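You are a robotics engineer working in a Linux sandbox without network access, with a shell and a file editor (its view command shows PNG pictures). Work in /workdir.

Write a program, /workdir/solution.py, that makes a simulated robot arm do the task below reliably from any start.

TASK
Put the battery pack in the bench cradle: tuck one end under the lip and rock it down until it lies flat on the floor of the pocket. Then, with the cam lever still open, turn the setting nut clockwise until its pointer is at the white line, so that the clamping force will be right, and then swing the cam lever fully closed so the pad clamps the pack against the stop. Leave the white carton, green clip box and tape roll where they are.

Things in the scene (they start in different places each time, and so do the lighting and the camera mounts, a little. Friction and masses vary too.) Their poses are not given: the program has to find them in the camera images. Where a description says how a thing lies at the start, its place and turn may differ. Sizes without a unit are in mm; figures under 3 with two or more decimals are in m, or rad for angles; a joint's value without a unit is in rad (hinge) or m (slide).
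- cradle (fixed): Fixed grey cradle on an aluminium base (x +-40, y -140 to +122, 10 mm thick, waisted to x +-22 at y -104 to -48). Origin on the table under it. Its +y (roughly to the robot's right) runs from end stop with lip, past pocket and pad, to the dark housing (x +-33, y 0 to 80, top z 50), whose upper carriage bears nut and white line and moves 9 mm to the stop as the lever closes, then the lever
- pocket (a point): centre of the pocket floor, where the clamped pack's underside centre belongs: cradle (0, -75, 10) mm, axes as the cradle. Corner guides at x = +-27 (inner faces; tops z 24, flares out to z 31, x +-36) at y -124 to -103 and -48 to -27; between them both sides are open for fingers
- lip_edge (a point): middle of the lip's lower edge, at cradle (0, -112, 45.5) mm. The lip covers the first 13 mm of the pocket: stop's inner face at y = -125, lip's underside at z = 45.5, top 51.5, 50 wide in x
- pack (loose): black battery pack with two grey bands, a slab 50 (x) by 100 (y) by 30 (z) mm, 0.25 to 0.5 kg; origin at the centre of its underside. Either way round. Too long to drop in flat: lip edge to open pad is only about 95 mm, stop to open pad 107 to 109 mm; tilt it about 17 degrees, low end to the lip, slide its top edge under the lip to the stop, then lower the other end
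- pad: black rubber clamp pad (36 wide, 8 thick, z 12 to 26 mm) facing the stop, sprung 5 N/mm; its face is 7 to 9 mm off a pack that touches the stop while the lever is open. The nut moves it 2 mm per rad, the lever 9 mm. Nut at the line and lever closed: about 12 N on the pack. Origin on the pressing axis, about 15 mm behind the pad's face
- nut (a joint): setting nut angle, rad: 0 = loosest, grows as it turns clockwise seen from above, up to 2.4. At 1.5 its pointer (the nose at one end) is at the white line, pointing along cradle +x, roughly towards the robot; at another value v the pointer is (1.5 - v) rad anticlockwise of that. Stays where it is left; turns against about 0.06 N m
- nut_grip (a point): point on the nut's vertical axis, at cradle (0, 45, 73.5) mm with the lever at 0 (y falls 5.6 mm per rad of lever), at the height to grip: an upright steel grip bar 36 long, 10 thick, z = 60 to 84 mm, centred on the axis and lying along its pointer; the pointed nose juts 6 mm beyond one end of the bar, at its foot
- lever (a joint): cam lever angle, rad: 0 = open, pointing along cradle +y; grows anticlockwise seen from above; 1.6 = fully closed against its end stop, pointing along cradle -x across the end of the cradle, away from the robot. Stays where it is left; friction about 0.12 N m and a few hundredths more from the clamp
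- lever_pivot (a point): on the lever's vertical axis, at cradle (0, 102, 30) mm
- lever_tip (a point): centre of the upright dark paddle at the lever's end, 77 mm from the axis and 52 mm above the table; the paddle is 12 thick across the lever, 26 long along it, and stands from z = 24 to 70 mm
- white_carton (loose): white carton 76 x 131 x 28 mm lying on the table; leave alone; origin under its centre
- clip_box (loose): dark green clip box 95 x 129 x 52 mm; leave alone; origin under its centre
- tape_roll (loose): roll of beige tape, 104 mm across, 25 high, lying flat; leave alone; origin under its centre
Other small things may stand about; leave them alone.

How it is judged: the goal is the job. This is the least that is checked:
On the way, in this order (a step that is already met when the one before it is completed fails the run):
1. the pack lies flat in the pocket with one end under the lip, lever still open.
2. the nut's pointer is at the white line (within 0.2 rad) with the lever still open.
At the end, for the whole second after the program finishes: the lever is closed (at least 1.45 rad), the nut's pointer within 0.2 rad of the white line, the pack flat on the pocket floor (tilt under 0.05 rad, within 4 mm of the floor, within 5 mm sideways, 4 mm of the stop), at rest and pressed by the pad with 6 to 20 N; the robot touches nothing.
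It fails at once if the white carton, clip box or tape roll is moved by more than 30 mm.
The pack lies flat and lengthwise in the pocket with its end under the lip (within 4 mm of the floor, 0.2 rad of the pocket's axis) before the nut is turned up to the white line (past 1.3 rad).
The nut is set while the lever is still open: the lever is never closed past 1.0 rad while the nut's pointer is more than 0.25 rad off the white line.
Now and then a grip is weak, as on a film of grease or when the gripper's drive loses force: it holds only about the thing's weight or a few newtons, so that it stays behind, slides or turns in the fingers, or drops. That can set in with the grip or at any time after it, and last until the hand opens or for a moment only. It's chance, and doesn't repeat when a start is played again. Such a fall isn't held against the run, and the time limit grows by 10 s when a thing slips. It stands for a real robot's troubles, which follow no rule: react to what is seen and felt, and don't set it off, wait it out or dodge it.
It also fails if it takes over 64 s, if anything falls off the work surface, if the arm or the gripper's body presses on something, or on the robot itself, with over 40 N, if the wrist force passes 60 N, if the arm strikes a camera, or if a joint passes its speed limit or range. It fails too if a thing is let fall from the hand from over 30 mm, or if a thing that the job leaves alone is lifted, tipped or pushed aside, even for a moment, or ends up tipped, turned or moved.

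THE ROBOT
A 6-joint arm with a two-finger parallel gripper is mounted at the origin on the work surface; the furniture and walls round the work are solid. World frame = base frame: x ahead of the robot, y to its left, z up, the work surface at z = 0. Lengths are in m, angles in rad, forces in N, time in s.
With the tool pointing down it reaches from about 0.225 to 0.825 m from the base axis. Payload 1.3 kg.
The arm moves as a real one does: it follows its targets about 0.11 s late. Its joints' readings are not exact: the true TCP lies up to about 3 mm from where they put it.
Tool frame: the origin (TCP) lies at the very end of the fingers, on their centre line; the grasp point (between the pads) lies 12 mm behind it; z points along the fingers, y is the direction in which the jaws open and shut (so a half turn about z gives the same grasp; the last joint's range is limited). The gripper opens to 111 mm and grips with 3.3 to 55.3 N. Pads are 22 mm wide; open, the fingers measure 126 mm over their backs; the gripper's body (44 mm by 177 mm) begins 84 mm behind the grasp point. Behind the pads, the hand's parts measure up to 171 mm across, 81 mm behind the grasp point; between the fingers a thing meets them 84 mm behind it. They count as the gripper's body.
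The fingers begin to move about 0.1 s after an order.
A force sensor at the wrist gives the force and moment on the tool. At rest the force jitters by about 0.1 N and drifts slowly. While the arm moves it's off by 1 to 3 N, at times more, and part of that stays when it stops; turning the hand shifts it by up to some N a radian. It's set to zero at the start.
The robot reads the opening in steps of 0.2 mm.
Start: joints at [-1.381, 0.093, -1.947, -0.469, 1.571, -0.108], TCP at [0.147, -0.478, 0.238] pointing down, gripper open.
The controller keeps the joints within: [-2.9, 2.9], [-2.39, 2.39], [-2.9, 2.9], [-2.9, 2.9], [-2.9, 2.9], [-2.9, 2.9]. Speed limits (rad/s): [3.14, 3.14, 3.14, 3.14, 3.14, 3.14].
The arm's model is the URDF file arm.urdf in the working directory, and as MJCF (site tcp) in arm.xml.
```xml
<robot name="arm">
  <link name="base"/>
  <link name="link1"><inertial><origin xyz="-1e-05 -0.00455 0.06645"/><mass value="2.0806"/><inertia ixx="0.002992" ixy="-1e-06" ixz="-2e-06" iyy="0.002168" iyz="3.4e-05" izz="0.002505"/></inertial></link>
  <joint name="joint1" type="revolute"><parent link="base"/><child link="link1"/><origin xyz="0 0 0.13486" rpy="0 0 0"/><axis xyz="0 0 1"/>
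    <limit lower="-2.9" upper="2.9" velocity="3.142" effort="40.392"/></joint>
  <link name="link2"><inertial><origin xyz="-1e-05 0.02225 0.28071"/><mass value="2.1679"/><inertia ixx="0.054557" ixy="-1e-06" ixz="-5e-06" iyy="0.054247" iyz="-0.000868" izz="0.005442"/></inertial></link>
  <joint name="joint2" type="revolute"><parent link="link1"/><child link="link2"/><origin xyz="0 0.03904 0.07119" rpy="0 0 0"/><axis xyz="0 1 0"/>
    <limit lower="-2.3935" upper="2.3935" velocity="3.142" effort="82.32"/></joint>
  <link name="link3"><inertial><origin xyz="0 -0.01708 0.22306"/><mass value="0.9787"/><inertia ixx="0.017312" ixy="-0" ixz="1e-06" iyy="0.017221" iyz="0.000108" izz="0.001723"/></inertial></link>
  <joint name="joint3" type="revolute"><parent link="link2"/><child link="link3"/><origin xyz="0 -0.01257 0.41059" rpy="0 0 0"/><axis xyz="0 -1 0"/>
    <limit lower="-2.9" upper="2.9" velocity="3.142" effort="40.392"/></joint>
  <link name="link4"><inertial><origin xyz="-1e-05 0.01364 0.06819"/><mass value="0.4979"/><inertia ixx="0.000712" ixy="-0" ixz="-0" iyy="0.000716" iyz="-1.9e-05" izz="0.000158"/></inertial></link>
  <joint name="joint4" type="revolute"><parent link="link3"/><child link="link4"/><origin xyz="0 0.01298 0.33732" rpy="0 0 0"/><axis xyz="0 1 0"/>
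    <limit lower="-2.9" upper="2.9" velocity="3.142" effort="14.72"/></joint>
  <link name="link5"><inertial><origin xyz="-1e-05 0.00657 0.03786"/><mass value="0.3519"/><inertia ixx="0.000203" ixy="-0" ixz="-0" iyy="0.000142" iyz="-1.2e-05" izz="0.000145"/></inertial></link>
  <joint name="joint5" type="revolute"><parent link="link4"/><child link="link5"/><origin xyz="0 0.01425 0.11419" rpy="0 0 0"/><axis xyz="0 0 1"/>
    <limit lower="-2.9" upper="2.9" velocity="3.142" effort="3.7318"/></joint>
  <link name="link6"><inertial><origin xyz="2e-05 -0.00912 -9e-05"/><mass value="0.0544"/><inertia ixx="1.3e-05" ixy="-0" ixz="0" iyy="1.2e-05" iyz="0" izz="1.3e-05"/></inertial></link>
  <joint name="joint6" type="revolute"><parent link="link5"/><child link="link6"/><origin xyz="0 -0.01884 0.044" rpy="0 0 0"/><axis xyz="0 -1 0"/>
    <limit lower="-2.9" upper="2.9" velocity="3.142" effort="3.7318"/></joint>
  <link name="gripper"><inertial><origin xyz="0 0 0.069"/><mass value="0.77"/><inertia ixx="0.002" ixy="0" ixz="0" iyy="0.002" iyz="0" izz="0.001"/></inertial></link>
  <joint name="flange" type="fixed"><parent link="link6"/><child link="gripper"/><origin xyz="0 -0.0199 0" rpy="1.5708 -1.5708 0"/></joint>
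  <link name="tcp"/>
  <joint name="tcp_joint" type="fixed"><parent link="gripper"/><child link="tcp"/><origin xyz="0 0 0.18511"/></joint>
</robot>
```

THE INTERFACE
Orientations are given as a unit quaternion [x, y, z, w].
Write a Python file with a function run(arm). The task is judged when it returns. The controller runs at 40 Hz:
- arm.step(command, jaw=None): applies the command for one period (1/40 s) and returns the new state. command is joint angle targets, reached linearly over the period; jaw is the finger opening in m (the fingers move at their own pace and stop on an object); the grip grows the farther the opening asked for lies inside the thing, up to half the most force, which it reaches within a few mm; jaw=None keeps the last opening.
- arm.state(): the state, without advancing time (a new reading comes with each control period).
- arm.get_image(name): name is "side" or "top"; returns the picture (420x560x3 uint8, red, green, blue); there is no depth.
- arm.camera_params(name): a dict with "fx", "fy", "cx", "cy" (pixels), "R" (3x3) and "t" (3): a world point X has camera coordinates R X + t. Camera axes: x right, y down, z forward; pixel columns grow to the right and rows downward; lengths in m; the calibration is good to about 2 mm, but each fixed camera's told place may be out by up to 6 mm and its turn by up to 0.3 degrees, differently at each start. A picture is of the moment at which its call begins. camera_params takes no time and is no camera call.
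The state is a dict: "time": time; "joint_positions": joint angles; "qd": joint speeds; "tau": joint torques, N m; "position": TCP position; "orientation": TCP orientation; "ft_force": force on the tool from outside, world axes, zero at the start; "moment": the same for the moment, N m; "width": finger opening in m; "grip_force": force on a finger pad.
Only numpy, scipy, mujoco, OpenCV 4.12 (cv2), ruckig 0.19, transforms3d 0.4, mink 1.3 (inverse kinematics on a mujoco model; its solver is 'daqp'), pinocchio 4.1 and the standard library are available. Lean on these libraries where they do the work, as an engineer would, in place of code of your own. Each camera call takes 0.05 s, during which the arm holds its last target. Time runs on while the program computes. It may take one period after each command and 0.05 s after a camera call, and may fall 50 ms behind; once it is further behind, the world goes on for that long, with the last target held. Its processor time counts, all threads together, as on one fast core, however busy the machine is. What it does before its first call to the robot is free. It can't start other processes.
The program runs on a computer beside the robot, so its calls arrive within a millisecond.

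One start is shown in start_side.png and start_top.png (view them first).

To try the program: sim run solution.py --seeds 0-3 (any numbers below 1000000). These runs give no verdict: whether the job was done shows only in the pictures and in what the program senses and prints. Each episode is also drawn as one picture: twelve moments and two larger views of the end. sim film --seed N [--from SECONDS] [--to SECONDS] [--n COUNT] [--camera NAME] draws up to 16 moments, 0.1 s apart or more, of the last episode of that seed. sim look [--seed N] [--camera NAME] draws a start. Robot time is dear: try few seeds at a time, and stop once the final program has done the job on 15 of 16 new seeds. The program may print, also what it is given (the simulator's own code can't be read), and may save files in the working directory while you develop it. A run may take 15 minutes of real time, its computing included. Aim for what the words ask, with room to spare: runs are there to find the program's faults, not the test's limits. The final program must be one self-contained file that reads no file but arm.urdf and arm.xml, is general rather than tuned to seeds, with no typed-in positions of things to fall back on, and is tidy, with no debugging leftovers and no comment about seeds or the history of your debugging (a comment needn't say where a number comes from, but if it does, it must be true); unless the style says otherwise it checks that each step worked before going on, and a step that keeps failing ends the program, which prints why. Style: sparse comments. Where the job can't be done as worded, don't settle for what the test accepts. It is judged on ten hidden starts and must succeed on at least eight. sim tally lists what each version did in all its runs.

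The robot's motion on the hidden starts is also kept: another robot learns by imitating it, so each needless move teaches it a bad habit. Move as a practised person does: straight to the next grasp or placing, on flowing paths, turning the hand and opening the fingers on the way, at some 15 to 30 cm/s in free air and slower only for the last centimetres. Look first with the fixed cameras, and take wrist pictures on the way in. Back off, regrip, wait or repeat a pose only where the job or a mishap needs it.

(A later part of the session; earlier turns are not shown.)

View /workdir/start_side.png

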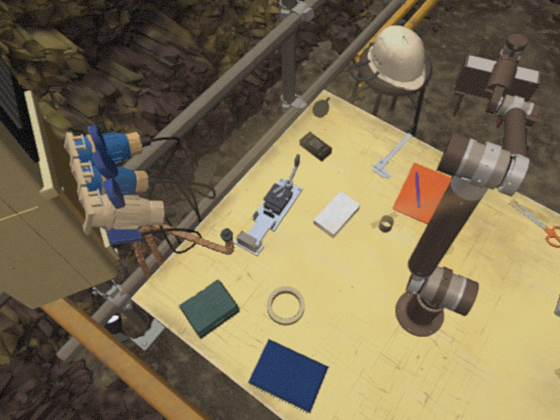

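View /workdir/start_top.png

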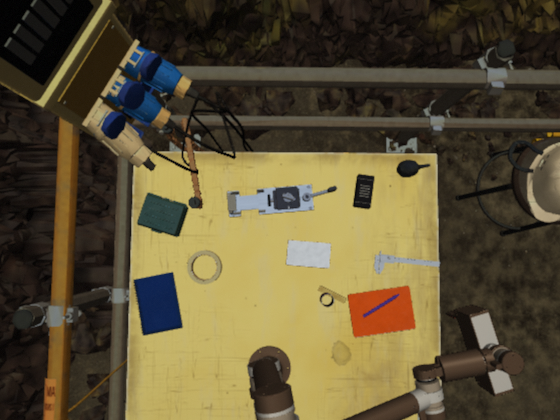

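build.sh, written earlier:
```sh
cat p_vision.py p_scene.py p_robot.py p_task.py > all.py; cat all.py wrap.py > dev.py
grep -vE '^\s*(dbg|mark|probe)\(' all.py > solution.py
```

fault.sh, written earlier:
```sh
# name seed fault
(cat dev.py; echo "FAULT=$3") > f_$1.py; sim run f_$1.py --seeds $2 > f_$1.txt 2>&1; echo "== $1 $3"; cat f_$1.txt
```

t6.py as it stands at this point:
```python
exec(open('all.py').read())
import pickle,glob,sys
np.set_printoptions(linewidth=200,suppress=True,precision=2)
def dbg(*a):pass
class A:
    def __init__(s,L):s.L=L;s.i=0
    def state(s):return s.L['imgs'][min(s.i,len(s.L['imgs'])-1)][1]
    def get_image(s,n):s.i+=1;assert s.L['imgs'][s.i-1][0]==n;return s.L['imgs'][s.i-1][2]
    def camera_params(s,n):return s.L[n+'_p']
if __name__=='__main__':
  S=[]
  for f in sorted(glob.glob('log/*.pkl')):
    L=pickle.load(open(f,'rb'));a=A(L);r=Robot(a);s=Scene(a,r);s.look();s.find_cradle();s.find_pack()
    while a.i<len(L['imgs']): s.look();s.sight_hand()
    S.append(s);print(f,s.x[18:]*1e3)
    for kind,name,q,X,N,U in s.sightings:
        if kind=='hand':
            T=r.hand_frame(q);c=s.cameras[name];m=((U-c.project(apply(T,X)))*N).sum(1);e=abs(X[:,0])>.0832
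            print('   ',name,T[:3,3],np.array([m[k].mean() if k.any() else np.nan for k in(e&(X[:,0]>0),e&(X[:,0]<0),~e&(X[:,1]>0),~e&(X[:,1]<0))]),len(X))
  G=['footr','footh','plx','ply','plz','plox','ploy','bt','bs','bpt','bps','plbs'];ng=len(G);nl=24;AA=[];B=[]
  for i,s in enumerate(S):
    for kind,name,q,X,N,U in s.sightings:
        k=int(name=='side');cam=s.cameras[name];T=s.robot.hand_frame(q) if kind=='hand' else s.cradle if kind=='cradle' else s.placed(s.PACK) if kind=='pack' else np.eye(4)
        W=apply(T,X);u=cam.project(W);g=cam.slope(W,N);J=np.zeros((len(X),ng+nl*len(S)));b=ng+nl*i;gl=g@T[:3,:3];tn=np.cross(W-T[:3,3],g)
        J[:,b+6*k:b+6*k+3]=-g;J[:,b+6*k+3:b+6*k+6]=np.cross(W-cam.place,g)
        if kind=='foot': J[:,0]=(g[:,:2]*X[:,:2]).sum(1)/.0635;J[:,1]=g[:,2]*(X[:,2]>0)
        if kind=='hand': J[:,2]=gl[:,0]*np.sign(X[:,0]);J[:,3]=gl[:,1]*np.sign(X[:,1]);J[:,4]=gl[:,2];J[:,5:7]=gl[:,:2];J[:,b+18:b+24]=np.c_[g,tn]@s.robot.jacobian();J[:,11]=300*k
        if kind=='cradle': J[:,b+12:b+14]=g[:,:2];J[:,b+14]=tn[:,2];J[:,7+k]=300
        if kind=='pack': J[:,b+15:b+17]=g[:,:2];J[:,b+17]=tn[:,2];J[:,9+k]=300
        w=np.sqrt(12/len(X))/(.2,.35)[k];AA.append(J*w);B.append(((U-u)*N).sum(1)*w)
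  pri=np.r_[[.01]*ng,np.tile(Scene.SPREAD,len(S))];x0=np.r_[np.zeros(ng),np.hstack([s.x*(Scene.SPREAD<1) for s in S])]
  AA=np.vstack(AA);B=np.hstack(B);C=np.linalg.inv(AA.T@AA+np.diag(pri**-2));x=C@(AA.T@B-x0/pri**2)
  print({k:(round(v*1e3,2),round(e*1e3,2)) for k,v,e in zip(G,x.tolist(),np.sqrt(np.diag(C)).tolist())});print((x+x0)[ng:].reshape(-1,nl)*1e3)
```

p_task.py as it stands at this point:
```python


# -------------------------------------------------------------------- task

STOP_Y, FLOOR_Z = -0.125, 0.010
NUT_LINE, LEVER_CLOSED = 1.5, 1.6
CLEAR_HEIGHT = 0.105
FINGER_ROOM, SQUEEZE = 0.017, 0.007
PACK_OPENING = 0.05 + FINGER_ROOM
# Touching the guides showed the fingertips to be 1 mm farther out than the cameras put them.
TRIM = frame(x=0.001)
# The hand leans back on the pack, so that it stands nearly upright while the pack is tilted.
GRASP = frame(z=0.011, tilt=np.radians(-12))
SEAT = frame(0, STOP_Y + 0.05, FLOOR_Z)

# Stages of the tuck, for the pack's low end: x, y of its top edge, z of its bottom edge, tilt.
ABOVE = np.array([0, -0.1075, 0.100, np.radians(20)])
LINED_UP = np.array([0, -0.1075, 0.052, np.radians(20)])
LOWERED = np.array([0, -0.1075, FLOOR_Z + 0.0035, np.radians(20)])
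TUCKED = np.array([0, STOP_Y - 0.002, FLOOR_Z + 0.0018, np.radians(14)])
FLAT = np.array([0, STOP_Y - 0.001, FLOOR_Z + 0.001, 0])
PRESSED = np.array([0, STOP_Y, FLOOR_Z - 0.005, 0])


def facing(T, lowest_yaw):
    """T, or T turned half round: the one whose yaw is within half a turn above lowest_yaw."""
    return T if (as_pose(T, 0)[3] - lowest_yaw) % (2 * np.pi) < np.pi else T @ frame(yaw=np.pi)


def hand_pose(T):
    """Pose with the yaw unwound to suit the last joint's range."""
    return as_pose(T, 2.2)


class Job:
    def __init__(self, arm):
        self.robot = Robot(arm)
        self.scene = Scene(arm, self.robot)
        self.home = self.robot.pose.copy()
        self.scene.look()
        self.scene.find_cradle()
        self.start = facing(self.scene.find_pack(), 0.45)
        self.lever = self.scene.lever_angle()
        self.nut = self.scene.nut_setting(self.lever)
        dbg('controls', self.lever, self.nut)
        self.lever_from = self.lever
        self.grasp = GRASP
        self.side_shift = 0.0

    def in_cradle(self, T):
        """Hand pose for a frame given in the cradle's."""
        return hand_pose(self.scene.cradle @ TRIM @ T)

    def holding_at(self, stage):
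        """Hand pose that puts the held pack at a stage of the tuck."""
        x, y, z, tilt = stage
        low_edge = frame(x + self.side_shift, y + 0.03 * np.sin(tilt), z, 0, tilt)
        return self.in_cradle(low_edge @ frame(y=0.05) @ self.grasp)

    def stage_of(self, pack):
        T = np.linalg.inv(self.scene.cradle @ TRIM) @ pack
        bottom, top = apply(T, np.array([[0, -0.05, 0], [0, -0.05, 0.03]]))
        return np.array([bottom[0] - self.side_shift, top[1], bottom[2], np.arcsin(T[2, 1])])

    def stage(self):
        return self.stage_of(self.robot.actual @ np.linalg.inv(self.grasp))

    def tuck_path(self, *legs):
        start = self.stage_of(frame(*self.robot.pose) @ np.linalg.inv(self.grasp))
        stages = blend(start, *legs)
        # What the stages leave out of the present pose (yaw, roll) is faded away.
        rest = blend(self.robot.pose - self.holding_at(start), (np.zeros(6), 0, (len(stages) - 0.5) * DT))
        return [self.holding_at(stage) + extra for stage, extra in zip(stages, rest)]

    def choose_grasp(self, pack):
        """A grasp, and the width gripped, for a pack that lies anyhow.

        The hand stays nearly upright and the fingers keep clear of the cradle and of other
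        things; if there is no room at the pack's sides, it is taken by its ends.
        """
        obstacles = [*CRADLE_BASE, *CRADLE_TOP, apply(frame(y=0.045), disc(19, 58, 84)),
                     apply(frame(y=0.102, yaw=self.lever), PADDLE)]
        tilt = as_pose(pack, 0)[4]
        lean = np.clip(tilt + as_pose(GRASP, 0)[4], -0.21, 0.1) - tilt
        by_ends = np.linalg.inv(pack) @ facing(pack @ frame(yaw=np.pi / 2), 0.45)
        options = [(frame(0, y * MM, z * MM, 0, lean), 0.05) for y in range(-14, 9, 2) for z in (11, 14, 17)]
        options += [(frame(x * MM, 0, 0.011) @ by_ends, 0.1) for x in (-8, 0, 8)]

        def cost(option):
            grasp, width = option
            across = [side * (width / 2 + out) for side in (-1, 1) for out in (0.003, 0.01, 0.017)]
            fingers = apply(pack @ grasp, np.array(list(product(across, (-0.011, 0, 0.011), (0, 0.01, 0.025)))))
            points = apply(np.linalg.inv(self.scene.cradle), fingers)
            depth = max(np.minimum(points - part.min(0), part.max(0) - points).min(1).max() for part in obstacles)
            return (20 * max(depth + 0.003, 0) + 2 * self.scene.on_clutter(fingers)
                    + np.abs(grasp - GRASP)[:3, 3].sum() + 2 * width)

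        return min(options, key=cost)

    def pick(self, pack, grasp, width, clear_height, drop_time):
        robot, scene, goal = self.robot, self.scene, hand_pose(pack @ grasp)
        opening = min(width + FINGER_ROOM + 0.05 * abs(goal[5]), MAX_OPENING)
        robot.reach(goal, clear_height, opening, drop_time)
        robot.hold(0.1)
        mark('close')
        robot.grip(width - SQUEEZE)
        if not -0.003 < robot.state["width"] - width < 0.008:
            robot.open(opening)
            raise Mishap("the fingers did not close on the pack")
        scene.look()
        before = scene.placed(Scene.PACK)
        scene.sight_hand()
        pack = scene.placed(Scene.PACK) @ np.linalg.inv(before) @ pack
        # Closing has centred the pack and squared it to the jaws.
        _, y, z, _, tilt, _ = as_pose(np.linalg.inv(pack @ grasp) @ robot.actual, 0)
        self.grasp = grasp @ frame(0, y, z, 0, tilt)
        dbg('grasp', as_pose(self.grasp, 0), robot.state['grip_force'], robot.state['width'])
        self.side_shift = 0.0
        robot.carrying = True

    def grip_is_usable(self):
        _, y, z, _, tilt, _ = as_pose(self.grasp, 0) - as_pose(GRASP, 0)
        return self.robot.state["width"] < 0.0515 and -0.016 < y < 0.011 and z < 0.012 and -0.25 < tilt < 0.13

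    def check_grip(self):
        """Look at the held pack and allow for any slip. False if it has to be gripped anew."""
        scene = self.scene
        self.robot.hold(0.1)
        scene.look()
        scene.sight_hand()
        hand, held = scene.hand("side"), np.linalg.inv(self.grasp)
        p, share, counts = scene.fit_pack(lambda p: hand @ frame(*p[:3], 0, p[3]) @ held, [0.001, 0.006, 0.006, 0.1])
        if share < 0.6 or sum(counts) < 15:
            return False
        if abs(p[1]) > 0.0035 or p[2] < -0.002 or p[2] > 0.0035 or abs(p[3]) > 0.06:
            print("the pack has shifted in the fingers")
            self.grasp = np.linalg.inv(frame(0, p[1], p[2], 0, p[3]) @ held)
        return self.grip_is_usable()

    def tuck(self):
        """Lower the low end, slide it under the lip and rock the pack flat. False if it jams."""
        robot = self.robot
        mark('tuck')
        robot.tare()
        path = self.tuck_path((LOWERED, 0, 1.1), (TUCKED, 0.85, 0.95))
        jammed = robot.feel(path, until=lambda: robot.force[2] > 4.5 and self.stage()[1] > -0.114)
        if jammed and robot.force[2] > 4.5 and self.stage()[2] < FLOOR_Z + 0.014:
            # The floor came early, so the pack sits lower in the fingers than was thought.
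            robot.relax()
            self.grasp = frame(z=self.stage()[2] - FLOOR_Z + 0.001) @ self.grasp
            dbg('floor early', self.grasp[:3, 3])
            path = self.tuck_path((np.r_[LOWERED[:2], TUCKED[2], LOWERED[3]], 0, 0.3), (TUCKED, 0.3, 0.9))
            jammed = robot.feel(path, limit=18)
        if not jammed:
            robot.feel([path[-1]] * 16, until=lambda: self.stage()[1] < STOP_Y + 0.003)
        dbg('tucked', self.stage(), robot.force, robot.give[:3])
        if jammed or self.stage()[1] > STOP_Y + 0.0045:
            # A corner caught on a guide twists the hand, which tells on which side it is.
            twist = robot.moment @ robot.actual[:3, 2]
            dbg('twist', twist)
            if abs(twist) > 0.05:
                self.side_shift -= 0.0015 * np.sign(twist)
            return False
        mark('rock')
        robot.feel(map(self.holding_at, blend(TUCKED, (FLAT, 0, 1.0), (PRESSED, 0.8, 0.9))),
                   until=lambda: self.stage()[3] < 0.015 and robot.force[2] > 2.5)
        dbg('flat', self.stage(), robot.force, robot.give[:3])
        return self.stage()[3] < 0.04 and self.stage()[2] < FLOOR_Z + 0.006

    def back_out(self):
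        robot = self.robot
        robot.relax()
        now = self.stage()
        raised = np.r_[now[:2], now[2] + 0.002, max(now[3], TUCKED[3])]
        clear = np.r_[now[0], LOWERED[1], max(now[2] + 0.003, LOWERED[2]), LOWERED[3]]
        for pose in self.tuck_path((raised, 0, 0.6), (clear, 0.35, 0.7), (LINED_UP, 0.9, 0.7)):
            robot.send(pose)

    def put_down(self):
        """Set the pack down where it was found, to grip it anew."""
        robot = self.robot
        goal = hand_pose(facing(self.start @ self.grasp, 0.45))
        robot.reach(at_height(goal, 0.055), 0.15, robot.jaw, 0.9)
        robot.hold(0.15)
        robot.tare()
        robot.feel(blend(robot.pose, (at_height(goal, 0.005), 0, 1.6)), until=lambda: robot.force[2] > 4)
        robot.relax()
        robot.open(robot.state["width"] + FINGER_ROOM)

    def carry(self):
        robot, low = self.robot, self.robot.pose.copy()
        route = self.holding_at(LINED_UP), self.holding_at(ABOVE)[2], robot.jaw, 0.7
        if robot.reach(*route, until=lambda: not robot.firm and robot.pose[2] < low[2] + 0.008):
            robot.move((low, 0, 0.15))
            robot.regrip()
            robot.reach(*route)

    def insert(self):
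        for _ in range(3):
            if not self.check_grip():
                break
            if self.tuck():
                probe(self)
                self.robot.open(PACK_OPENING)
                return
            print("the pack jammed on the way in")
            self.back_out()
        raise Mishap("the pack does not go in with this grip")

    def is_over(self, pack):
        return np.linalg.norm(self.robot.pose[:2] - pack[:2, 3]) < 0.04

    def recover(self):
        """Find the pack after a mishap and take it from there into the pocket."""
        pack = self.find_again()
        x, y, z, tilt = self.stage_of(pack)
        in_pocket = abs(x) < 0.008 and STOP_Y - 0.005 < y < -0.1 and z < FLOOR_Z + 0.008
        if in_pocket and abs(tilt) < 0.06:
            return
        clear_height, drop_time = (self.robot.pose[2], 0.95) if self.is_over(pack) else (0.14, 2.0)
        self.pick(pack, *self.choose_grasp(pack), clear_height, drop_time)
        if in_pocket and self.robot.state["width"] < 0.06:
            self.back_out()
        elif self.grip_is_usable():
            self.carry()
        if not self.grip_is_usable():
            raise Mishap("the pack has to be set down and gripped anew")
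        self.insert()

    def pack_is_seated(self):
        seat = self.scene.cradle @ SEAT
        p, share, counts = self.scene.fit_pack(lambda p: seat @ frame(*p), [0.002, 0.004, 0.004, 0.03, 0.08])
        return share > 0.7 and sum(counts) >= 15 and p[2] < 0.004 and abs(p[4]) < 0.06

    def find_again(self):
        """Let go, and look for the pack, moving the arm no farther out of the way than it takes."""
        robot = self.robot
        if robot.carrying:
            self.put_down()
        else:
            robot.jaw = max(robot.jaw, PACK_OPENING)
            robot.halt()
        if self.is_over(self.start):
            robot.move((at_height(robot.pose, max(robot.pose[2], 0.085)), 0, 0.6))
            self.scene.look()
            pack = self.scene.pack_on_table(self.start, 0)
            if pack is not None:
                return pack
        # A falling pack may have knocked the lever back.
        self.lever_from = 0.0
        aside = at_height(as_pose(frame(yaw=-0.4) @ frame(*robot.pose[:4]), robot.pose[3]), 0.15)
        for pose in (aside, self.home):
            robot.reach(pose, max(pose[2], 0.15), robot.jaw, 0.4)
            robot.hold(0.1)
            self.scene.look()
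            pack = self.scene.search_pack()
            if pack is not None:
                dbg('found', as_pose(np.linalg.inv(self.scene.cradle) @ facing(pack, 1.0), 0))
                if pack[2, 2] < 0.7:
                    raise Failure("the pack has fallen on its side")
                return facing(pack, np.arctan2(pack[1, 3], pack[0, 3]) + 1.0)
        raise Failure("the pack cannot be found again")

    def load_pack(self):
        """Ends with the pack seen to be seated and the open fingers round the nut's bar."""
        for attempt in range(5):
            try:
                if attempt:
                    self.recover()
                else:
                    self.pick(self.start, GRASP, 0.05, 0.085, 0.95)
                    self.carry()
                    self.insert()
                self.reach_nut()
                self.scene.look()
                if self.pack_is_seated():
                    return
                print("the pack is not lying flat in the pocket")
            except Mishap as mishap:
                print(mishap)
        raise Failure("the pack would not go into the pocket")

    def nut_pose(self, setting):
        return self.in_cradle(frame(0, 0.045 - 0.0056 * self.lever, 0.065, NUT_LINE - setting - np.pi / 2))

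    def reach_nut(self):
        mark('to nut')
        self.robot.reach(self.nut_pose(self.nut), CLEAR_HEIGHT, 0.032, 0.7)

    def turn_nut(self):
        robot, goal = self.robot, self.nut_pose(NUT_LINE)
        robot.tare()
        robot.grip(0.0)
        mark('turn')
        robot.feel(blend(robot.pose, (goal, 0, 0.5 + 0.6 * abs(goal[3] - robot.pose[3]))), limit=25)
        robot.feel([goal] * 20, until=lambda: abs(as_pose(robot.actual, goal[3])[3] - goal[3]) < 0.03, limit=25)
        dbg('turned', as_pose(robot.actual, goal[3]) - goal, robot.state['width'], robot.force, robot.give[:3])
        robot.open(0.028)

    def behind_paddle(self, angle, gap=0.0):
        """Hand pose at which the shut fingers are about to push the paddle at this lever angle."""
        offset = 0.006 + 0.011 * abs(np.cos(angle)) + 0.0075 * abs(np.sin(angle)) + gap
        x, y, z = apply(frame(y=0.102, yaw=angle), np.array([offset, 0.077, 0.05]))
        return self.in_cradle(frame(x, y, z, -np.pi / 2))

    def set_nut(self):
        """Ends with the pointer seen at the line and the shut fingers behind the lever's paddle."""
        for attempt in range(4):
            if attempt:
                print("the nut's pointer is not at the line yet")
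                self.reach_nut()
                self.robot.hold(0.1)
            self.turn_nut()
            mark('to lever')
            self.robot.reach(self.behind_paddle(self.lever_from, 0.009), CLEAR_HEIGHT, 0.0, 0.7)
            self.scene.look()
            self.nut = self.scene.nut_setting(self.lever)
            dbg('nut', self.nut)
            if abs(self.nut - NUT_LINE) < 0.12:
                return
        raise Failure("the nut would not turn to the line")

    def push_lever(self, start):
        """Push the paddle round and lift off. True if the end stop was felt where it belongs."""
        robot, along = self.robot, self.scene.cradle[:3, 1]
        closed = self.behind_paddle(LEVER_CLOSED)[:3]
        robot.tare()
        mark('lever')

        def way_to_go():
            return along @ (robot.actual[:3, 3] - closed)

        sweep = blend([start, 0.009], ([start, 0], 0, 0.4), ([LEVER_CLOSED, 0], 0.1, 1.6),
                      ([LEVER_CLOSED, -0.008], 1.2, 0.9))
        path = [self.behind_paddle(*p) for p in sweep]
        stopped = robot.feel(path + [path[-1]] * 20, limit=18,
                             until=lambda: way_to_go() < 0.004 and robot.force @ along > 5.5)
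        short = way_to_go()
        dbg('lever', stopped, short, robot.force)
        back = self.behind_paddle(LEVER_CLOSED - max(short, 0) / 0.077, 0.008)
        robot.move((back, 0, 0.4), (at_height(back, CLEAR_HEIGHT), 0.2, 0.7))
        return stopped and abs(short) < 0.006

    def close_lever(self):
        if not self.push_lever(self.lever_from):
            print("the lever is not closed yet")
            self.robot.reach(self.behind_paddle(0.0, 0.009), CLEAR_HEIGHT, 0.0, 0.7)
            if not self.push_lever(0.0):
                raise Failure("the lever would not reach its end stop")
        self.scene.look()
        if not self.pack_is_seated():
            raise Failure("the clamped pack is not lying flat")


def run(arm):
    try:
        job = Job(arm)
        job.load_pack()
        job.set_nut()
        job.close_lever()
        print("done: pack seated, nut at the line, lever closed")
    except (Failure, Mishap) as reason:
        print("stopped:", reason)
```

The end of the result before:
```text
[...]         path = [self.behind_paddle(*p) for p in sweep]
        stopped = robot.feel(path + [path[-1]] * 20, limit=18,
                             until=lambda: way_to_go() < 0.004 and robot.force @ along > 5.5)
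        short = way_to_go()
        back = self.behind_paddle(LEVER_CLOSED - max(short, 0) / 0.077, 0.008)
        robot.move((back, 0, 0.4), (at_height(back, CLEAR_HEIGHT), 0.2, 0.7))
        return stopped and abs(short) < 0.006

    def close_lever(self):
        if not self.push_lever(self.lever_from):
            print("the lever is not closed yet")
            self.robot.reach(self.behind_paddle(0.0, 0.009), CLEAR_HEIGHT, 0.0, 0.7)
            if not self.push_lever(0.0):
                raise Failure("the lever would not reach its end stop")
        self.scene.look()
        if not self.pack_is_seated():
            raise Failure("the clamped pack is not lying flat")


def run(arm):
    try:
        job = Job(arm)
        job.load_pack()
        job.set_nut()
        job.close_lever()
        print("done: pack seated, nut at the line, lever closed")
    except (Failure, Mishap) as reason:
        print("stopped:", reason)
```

```bash
cd /workdir; python show.py 48045 3 10.5; cp z.png y.png; python show.py 46617; python -c "
import cv2;a=cv2.imread('y.png');b=cv2.imread('z.png');cv2.imwrite('z.png',cv2.vconcat([a[:230],a[460:690],a[920:],b[:230],b[460:]]))"
```

View /workdir/z.png

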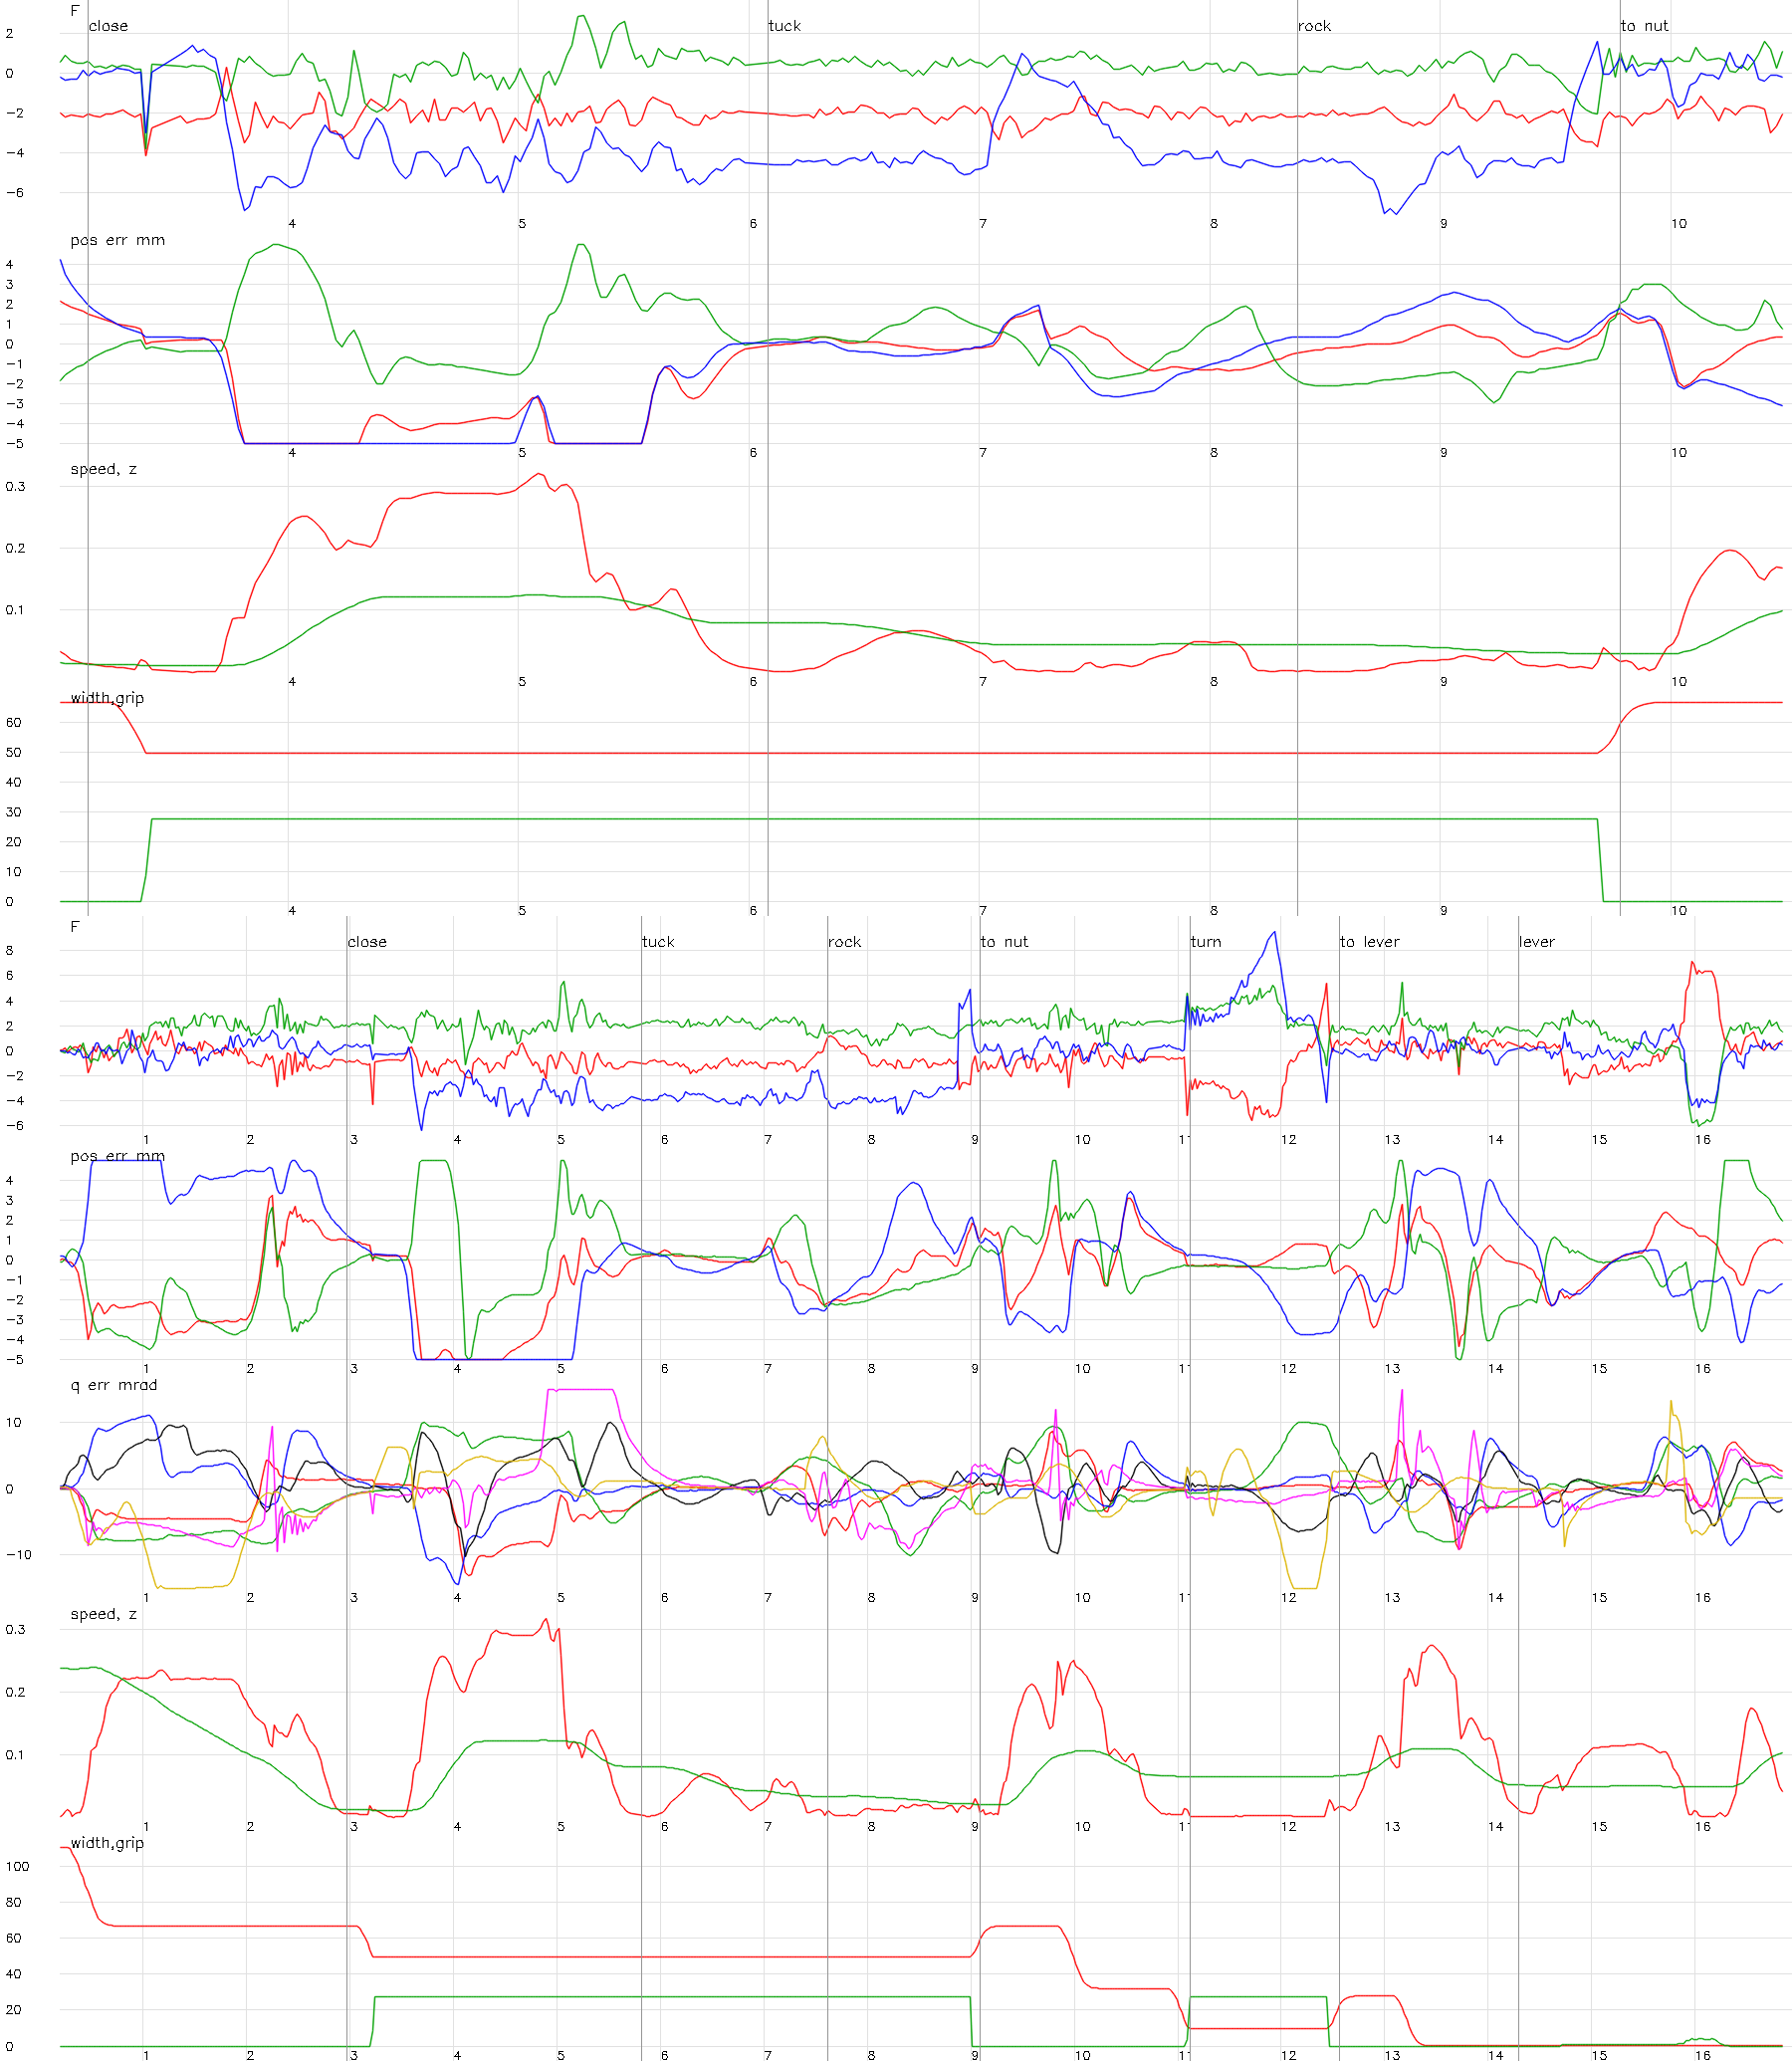

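```bash
cd /workdir; sed -i 's/or p\[2\] > 0.0035 or/or p[2] > 0.003 or/' p_task.py; sh build.sh; cat > t9.py <<'E'
exec(open('t6.py').read().split("if __name__")[0])
np.set_printoptions(precision=4)
for f,i in(('c',3),('f',2),('g',2)):
  L=pickle.load(open(f+'.pkl','rb'));a=A(L);j=Job(a);j.scene.look();j.scene.sight_hand();a.i=2*i;j.robot.state=a.state();j.scene.look()
  seat=j.scene.cradle@SEAT;print(f,j.pack_is_seated(),j.scene.fit_pack(lambda p: seat @ frame(*p), [0.002, 0.004, 0.004, 0.03, 0.08]))
  P=j.scene.search_pack();g,w=j.choose_grasp(facing(P,1.));print('  ',as_pose(g,0),w)
Ls=[pickle.load(open(f,'rb')) for f in glob.glob('log/*.pkl')]
for f in glob.glob('cap/*.pkl'):
  d=pickle.load(open(f,'rb'));d['imgs']=[(n,d['state'],d[n][0]) for n in('side','top')];Ls.append(d)
o=[]
for L in Ls:
  j=Job(A(L));gap=60
  for g in range(60,8,-1):
    if j.scene.on_clutter(apply(j.start,np.array([(s*(25+g),y,0) for s in(-1,1) for y in(-12,0,12)])*MM))>.08: gap=g
  o.append((gap,round(j.scene.cradle[1,3],3),round(j.scene.x[14],2)))
print(sorted(o)[:8],max(x[1] for x in o),min(x[2] for x in o),max(x[2] for x in o))
E
python t9.py
F='grep -vE controls|drawn|log/|1.run'
sh fault.sh h 101 "None;TRIM=frame(x=.0048)" | $F; sh fault.sh i 102 "('turn',.3,2,.022)" | $F;  sh fault.sh j 104 "('close',.45,.5,.056);Scene.on_clutter=lambda s,p,n=[0]:(n.append(1),float(len(n)<=37))[1]" | $F; sh fault.sh k 105 "('close',.33,.15,.0499)" | $F
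```

```text
c True (array([-0.0003,  0.0019,  0.0002,  0.0207,  0.0345]), np.float64(0.8615384615384616), [20, 36])
   [ 0.     -0.012   0.011   0.     -0.2094  0.    ] 0.05
f False (array([ 0.0014, -0.0001, -0.0017, -0.008 , -0.0199]), np.float64(0.3125), [15, 5])
   [ 0.      0.      0.011   0.     -0.3297  0.    ] 0.05
g False (array([ 0.0022, -0.    , -0.0039, -0.0008, -0.0023]), np.float64(0.2153846153846154), [14, 0])
   [ 0.     -0.      0.011  -1.5708  0.      0.    ] 0.1
[(37, np.float64(-0.007), np.float64(3.14)), (37, np.float64(-0.007), np.float64(3.18)), (59, np.float64(-0.039), np.float64(3.13)), (60, np.float64(-0.199), np.float64(3.24)), (60, np.float64(-0.157), np.float64(2.97)), (60, np.float64(-0.157), np.float64(2.97)), (60, np.float64(-0.15), np.float64(3.32)), (60, np.float64(-0.15), np.float64(3.32))] 0.044 2.95 3.32
== h None;TRIM=frame(x=.0048)
seed 101: ran (18.08 s, 0.06 s of it while the program computed)
  peaks (forces smoothed over 0.04 s; joint_speed as a share of its limit): {'wrist_N': 12.3, 'joint_speed': 0.54}
  printed:
    3.28 grasp [ 0.     -0.0015  0.0113  0.     -0.2101  0.    ] 27.6469 0.0499
    5.68 fit_pack [-0.0002 -0.0008  0.0013 -0.0095] 1.0 [28, 8]
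    7.48 tucked [-0.0018 -0.1253  0.0128  0.2543] [ 4.0073 -0.6917 -0.5594] [ 0.0001 -0.0001  0.    ]
    8.71 flat [-0.0018 -0.1252  0.0099 -0.0002] [ 2.3062 -1.4966  3.314 ] [ 0.0023 -0.0008  0.0004]
    10.63 fit_pack [ 0.0019  0.0005 -0.0011  0.0005  0.0101] 1.0 [26, 38]
    12.01 turned [ 0.0002  0.0001  0.0006  0.0252  0.001  -0.0007] 0.0099 [2.7784 0.8404 1.7523] [-0.0003 -0.0003  0.0048]
    13.93 nut 1.45
    15.78 lever True 0.0006 [-2.8554 -5.6289  0.6807]
    16.78 fit_pack [ 0.0019  0.0004 -0.0011  0.0007  0.0074] 0.8594 [26, 29]
    done: pack seated, nut at the line, lever closed
== i ('turn',.3,2,.022)
seed 102: ran (22.52 s, 0.09 s of it while the program computed)
  peaks (forces smoothed over 0.04 s; joint_speed as a share of its limit): {'wrist_N': 6.12, 'joint_speed': 0.49}
  printed:
    3.42 grasp [ 0.     -0.0002  0.0112  0.     -0.2079  0.    ] 27.6451 0.0499
    5.74 fit_pack [-0.0003 -0.0008  0.0006  0.0079] 1.0 [29, 12]
    7.54 tucked [-0.0006 -0.1239  0.0118  0.2463] [ 0.1002 -0.0273 -0.1886] [0. 0. 0.]
    8.74 flat [-0.0003 -0.125   0.0097  0.0033] [-1.007  -0.9634  2.7725] [0. 0. 0.]
    10.72 fit_pack [-0.0003 -0.0005 -0.0014 -0.0006 -0.0018] 1.0 [26, 32]
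    11.97 turned [-0.0002  0.     -0.      0.0245  0.0002 -0.0007] 0.022 [-0.7697  0.1569  0.2774] [-0.0002  0.      0.0002]
    13.69 nut 1.05
    the nut's pointer is not at the line yet
    16.49 turned [ 0.0001  0.0003  0.0002  0.0135 -0.0005 -0.0016] 0.0099 [-1.3833  0.337   1.2878] [0. 0. 0.]
    18.42 nut 1.45
    20.22 lever True 0.0002 [-2.6997 -5.5025 -0.0421]
    21.22 fit_pack [-0.0003 -0.0001 -0.0013 -0.0011 -0.0009] 0.8438 [26, 28]
    done: pack seated, nut at the line, lever closed
== j ('close',.45,.5,.056);Scene.on_clutter=lambda s,p,n=[0]:(n.append(1),float(len(n)<=37))[1]
seed 104: ran (30.58 s, 0.11 s of it while the program computed)
  peaks (forces smoothed over 0.04 s; joint_speed as a share of its limit): {'wrist_N': 6.21, 'joint_speed': 0.7}
  printed:
    3.16 grasp [ 0.     -0.0013  0.0115  0.     -0.21    0.    ] 27.6461 0.0499
    the pack slipped out of the fingers
    5.86 fit_pack [-0.0038  0.0008 -0.0437] 1.0 [68, 72]
    5.86 found [ 0.0763  0.2289  0.     -0.9424  0.      0.    ]
    9.21 grasp [ 0.     -0.      0.0109 -1.5708  0.0003  0.    ] 27.6475 0.0999
    the pack has to be set down and gripped anew
    13.31 fit_pack [-0.0023 -0.001  -0.0007] 1.0 [67, 17]
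    15.76 grasp [ 0.     -0.0004  0.0115  0.     -0.21    0.    ] 27.6454 0.0499
    18.23 fit_pack [-0.0002 -0.0005  0.0006  0.0072] 1.0 [29, 15]
    20.03 tucked [-0.0004 -0.1251  0.0117  0.2458] [-0.2169  0.1045  0.0917] [0. 0. 0.]
    21.26 flat [-0.0005 -0.1251  0.0098  0.0025] [-0.6633 -0.7444  2.7538] [0. 0. 0.]
    23.18 fit_pack [-0.0007 -0.0002 -0.0016 -0.0028 -0.005 ] 1.0 [28, 39]
    24.58 turned [-0.0001  0.0005  0.0002  0.0227 -0.0001  0.0021] 0.0099 [-1.2454  0.3288  3.5312] [-0.0003  0.0001  0.0005]
    26.51 nut 1.45
    28.28 lever True -0.0001 [-3.5218 -5.0513  0.6872]
    29.28 fit_pack [-0.0008  0.0002 -0.0017 -0.0021 -0.006 ] 0.8358 [28, 28]
    done: pack seated, nut at the line, lever closed
== k ('close',.33,.15,.0499)
seed 105: ran (18.85 s)
  peaks (forces smoothed over 0.04 s; joint_speed as a share of its limit): {'wrist_N': 6.77, 'joint_speed': 0.5}
  printed:
    2.88 grasp [ 0.     -0.0006  0.011   0.     -0.2089  0.    ] 27.6461 0.0499
    the grip is weak: gripping again
    6.45 fit_pack [-0.0002 -0.0002  0.0003 -0.0046] 1.0 [29, 15]
    8.25 tucked [-0.0005 -0.125   0.0118  0.2429] [-0.3664  0.3377 -0.6554] [0. 0. 0.]
    9.47 flat [-0.0008 -0.125   0.0101  0.002 ] [-0.8659 -1.7111  2.7283] [0. 0. 0.]
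    11.43 fit_pack [-0.0011  0.0008 -0.0013  0.0027  0.0049] 1.0 [28, 32]
    12.72 turned [ 0.0002 -0.0004  0.0003  0.0162 -0.0007  0.0006] 0.0099 [0.3088 1.435  0.6271] [0. 0. 0.]
    14.68 nut 1.45
    16.55 lever True 0.001 [-2.6998 -5.7287  0.7543]
    17.55 fit_pack [-0.001   0.0004 -0.0011  0.0024 -0.0015] 0.8462 [28, 27]
    done: pack seated, nut at the line, lever closed
```

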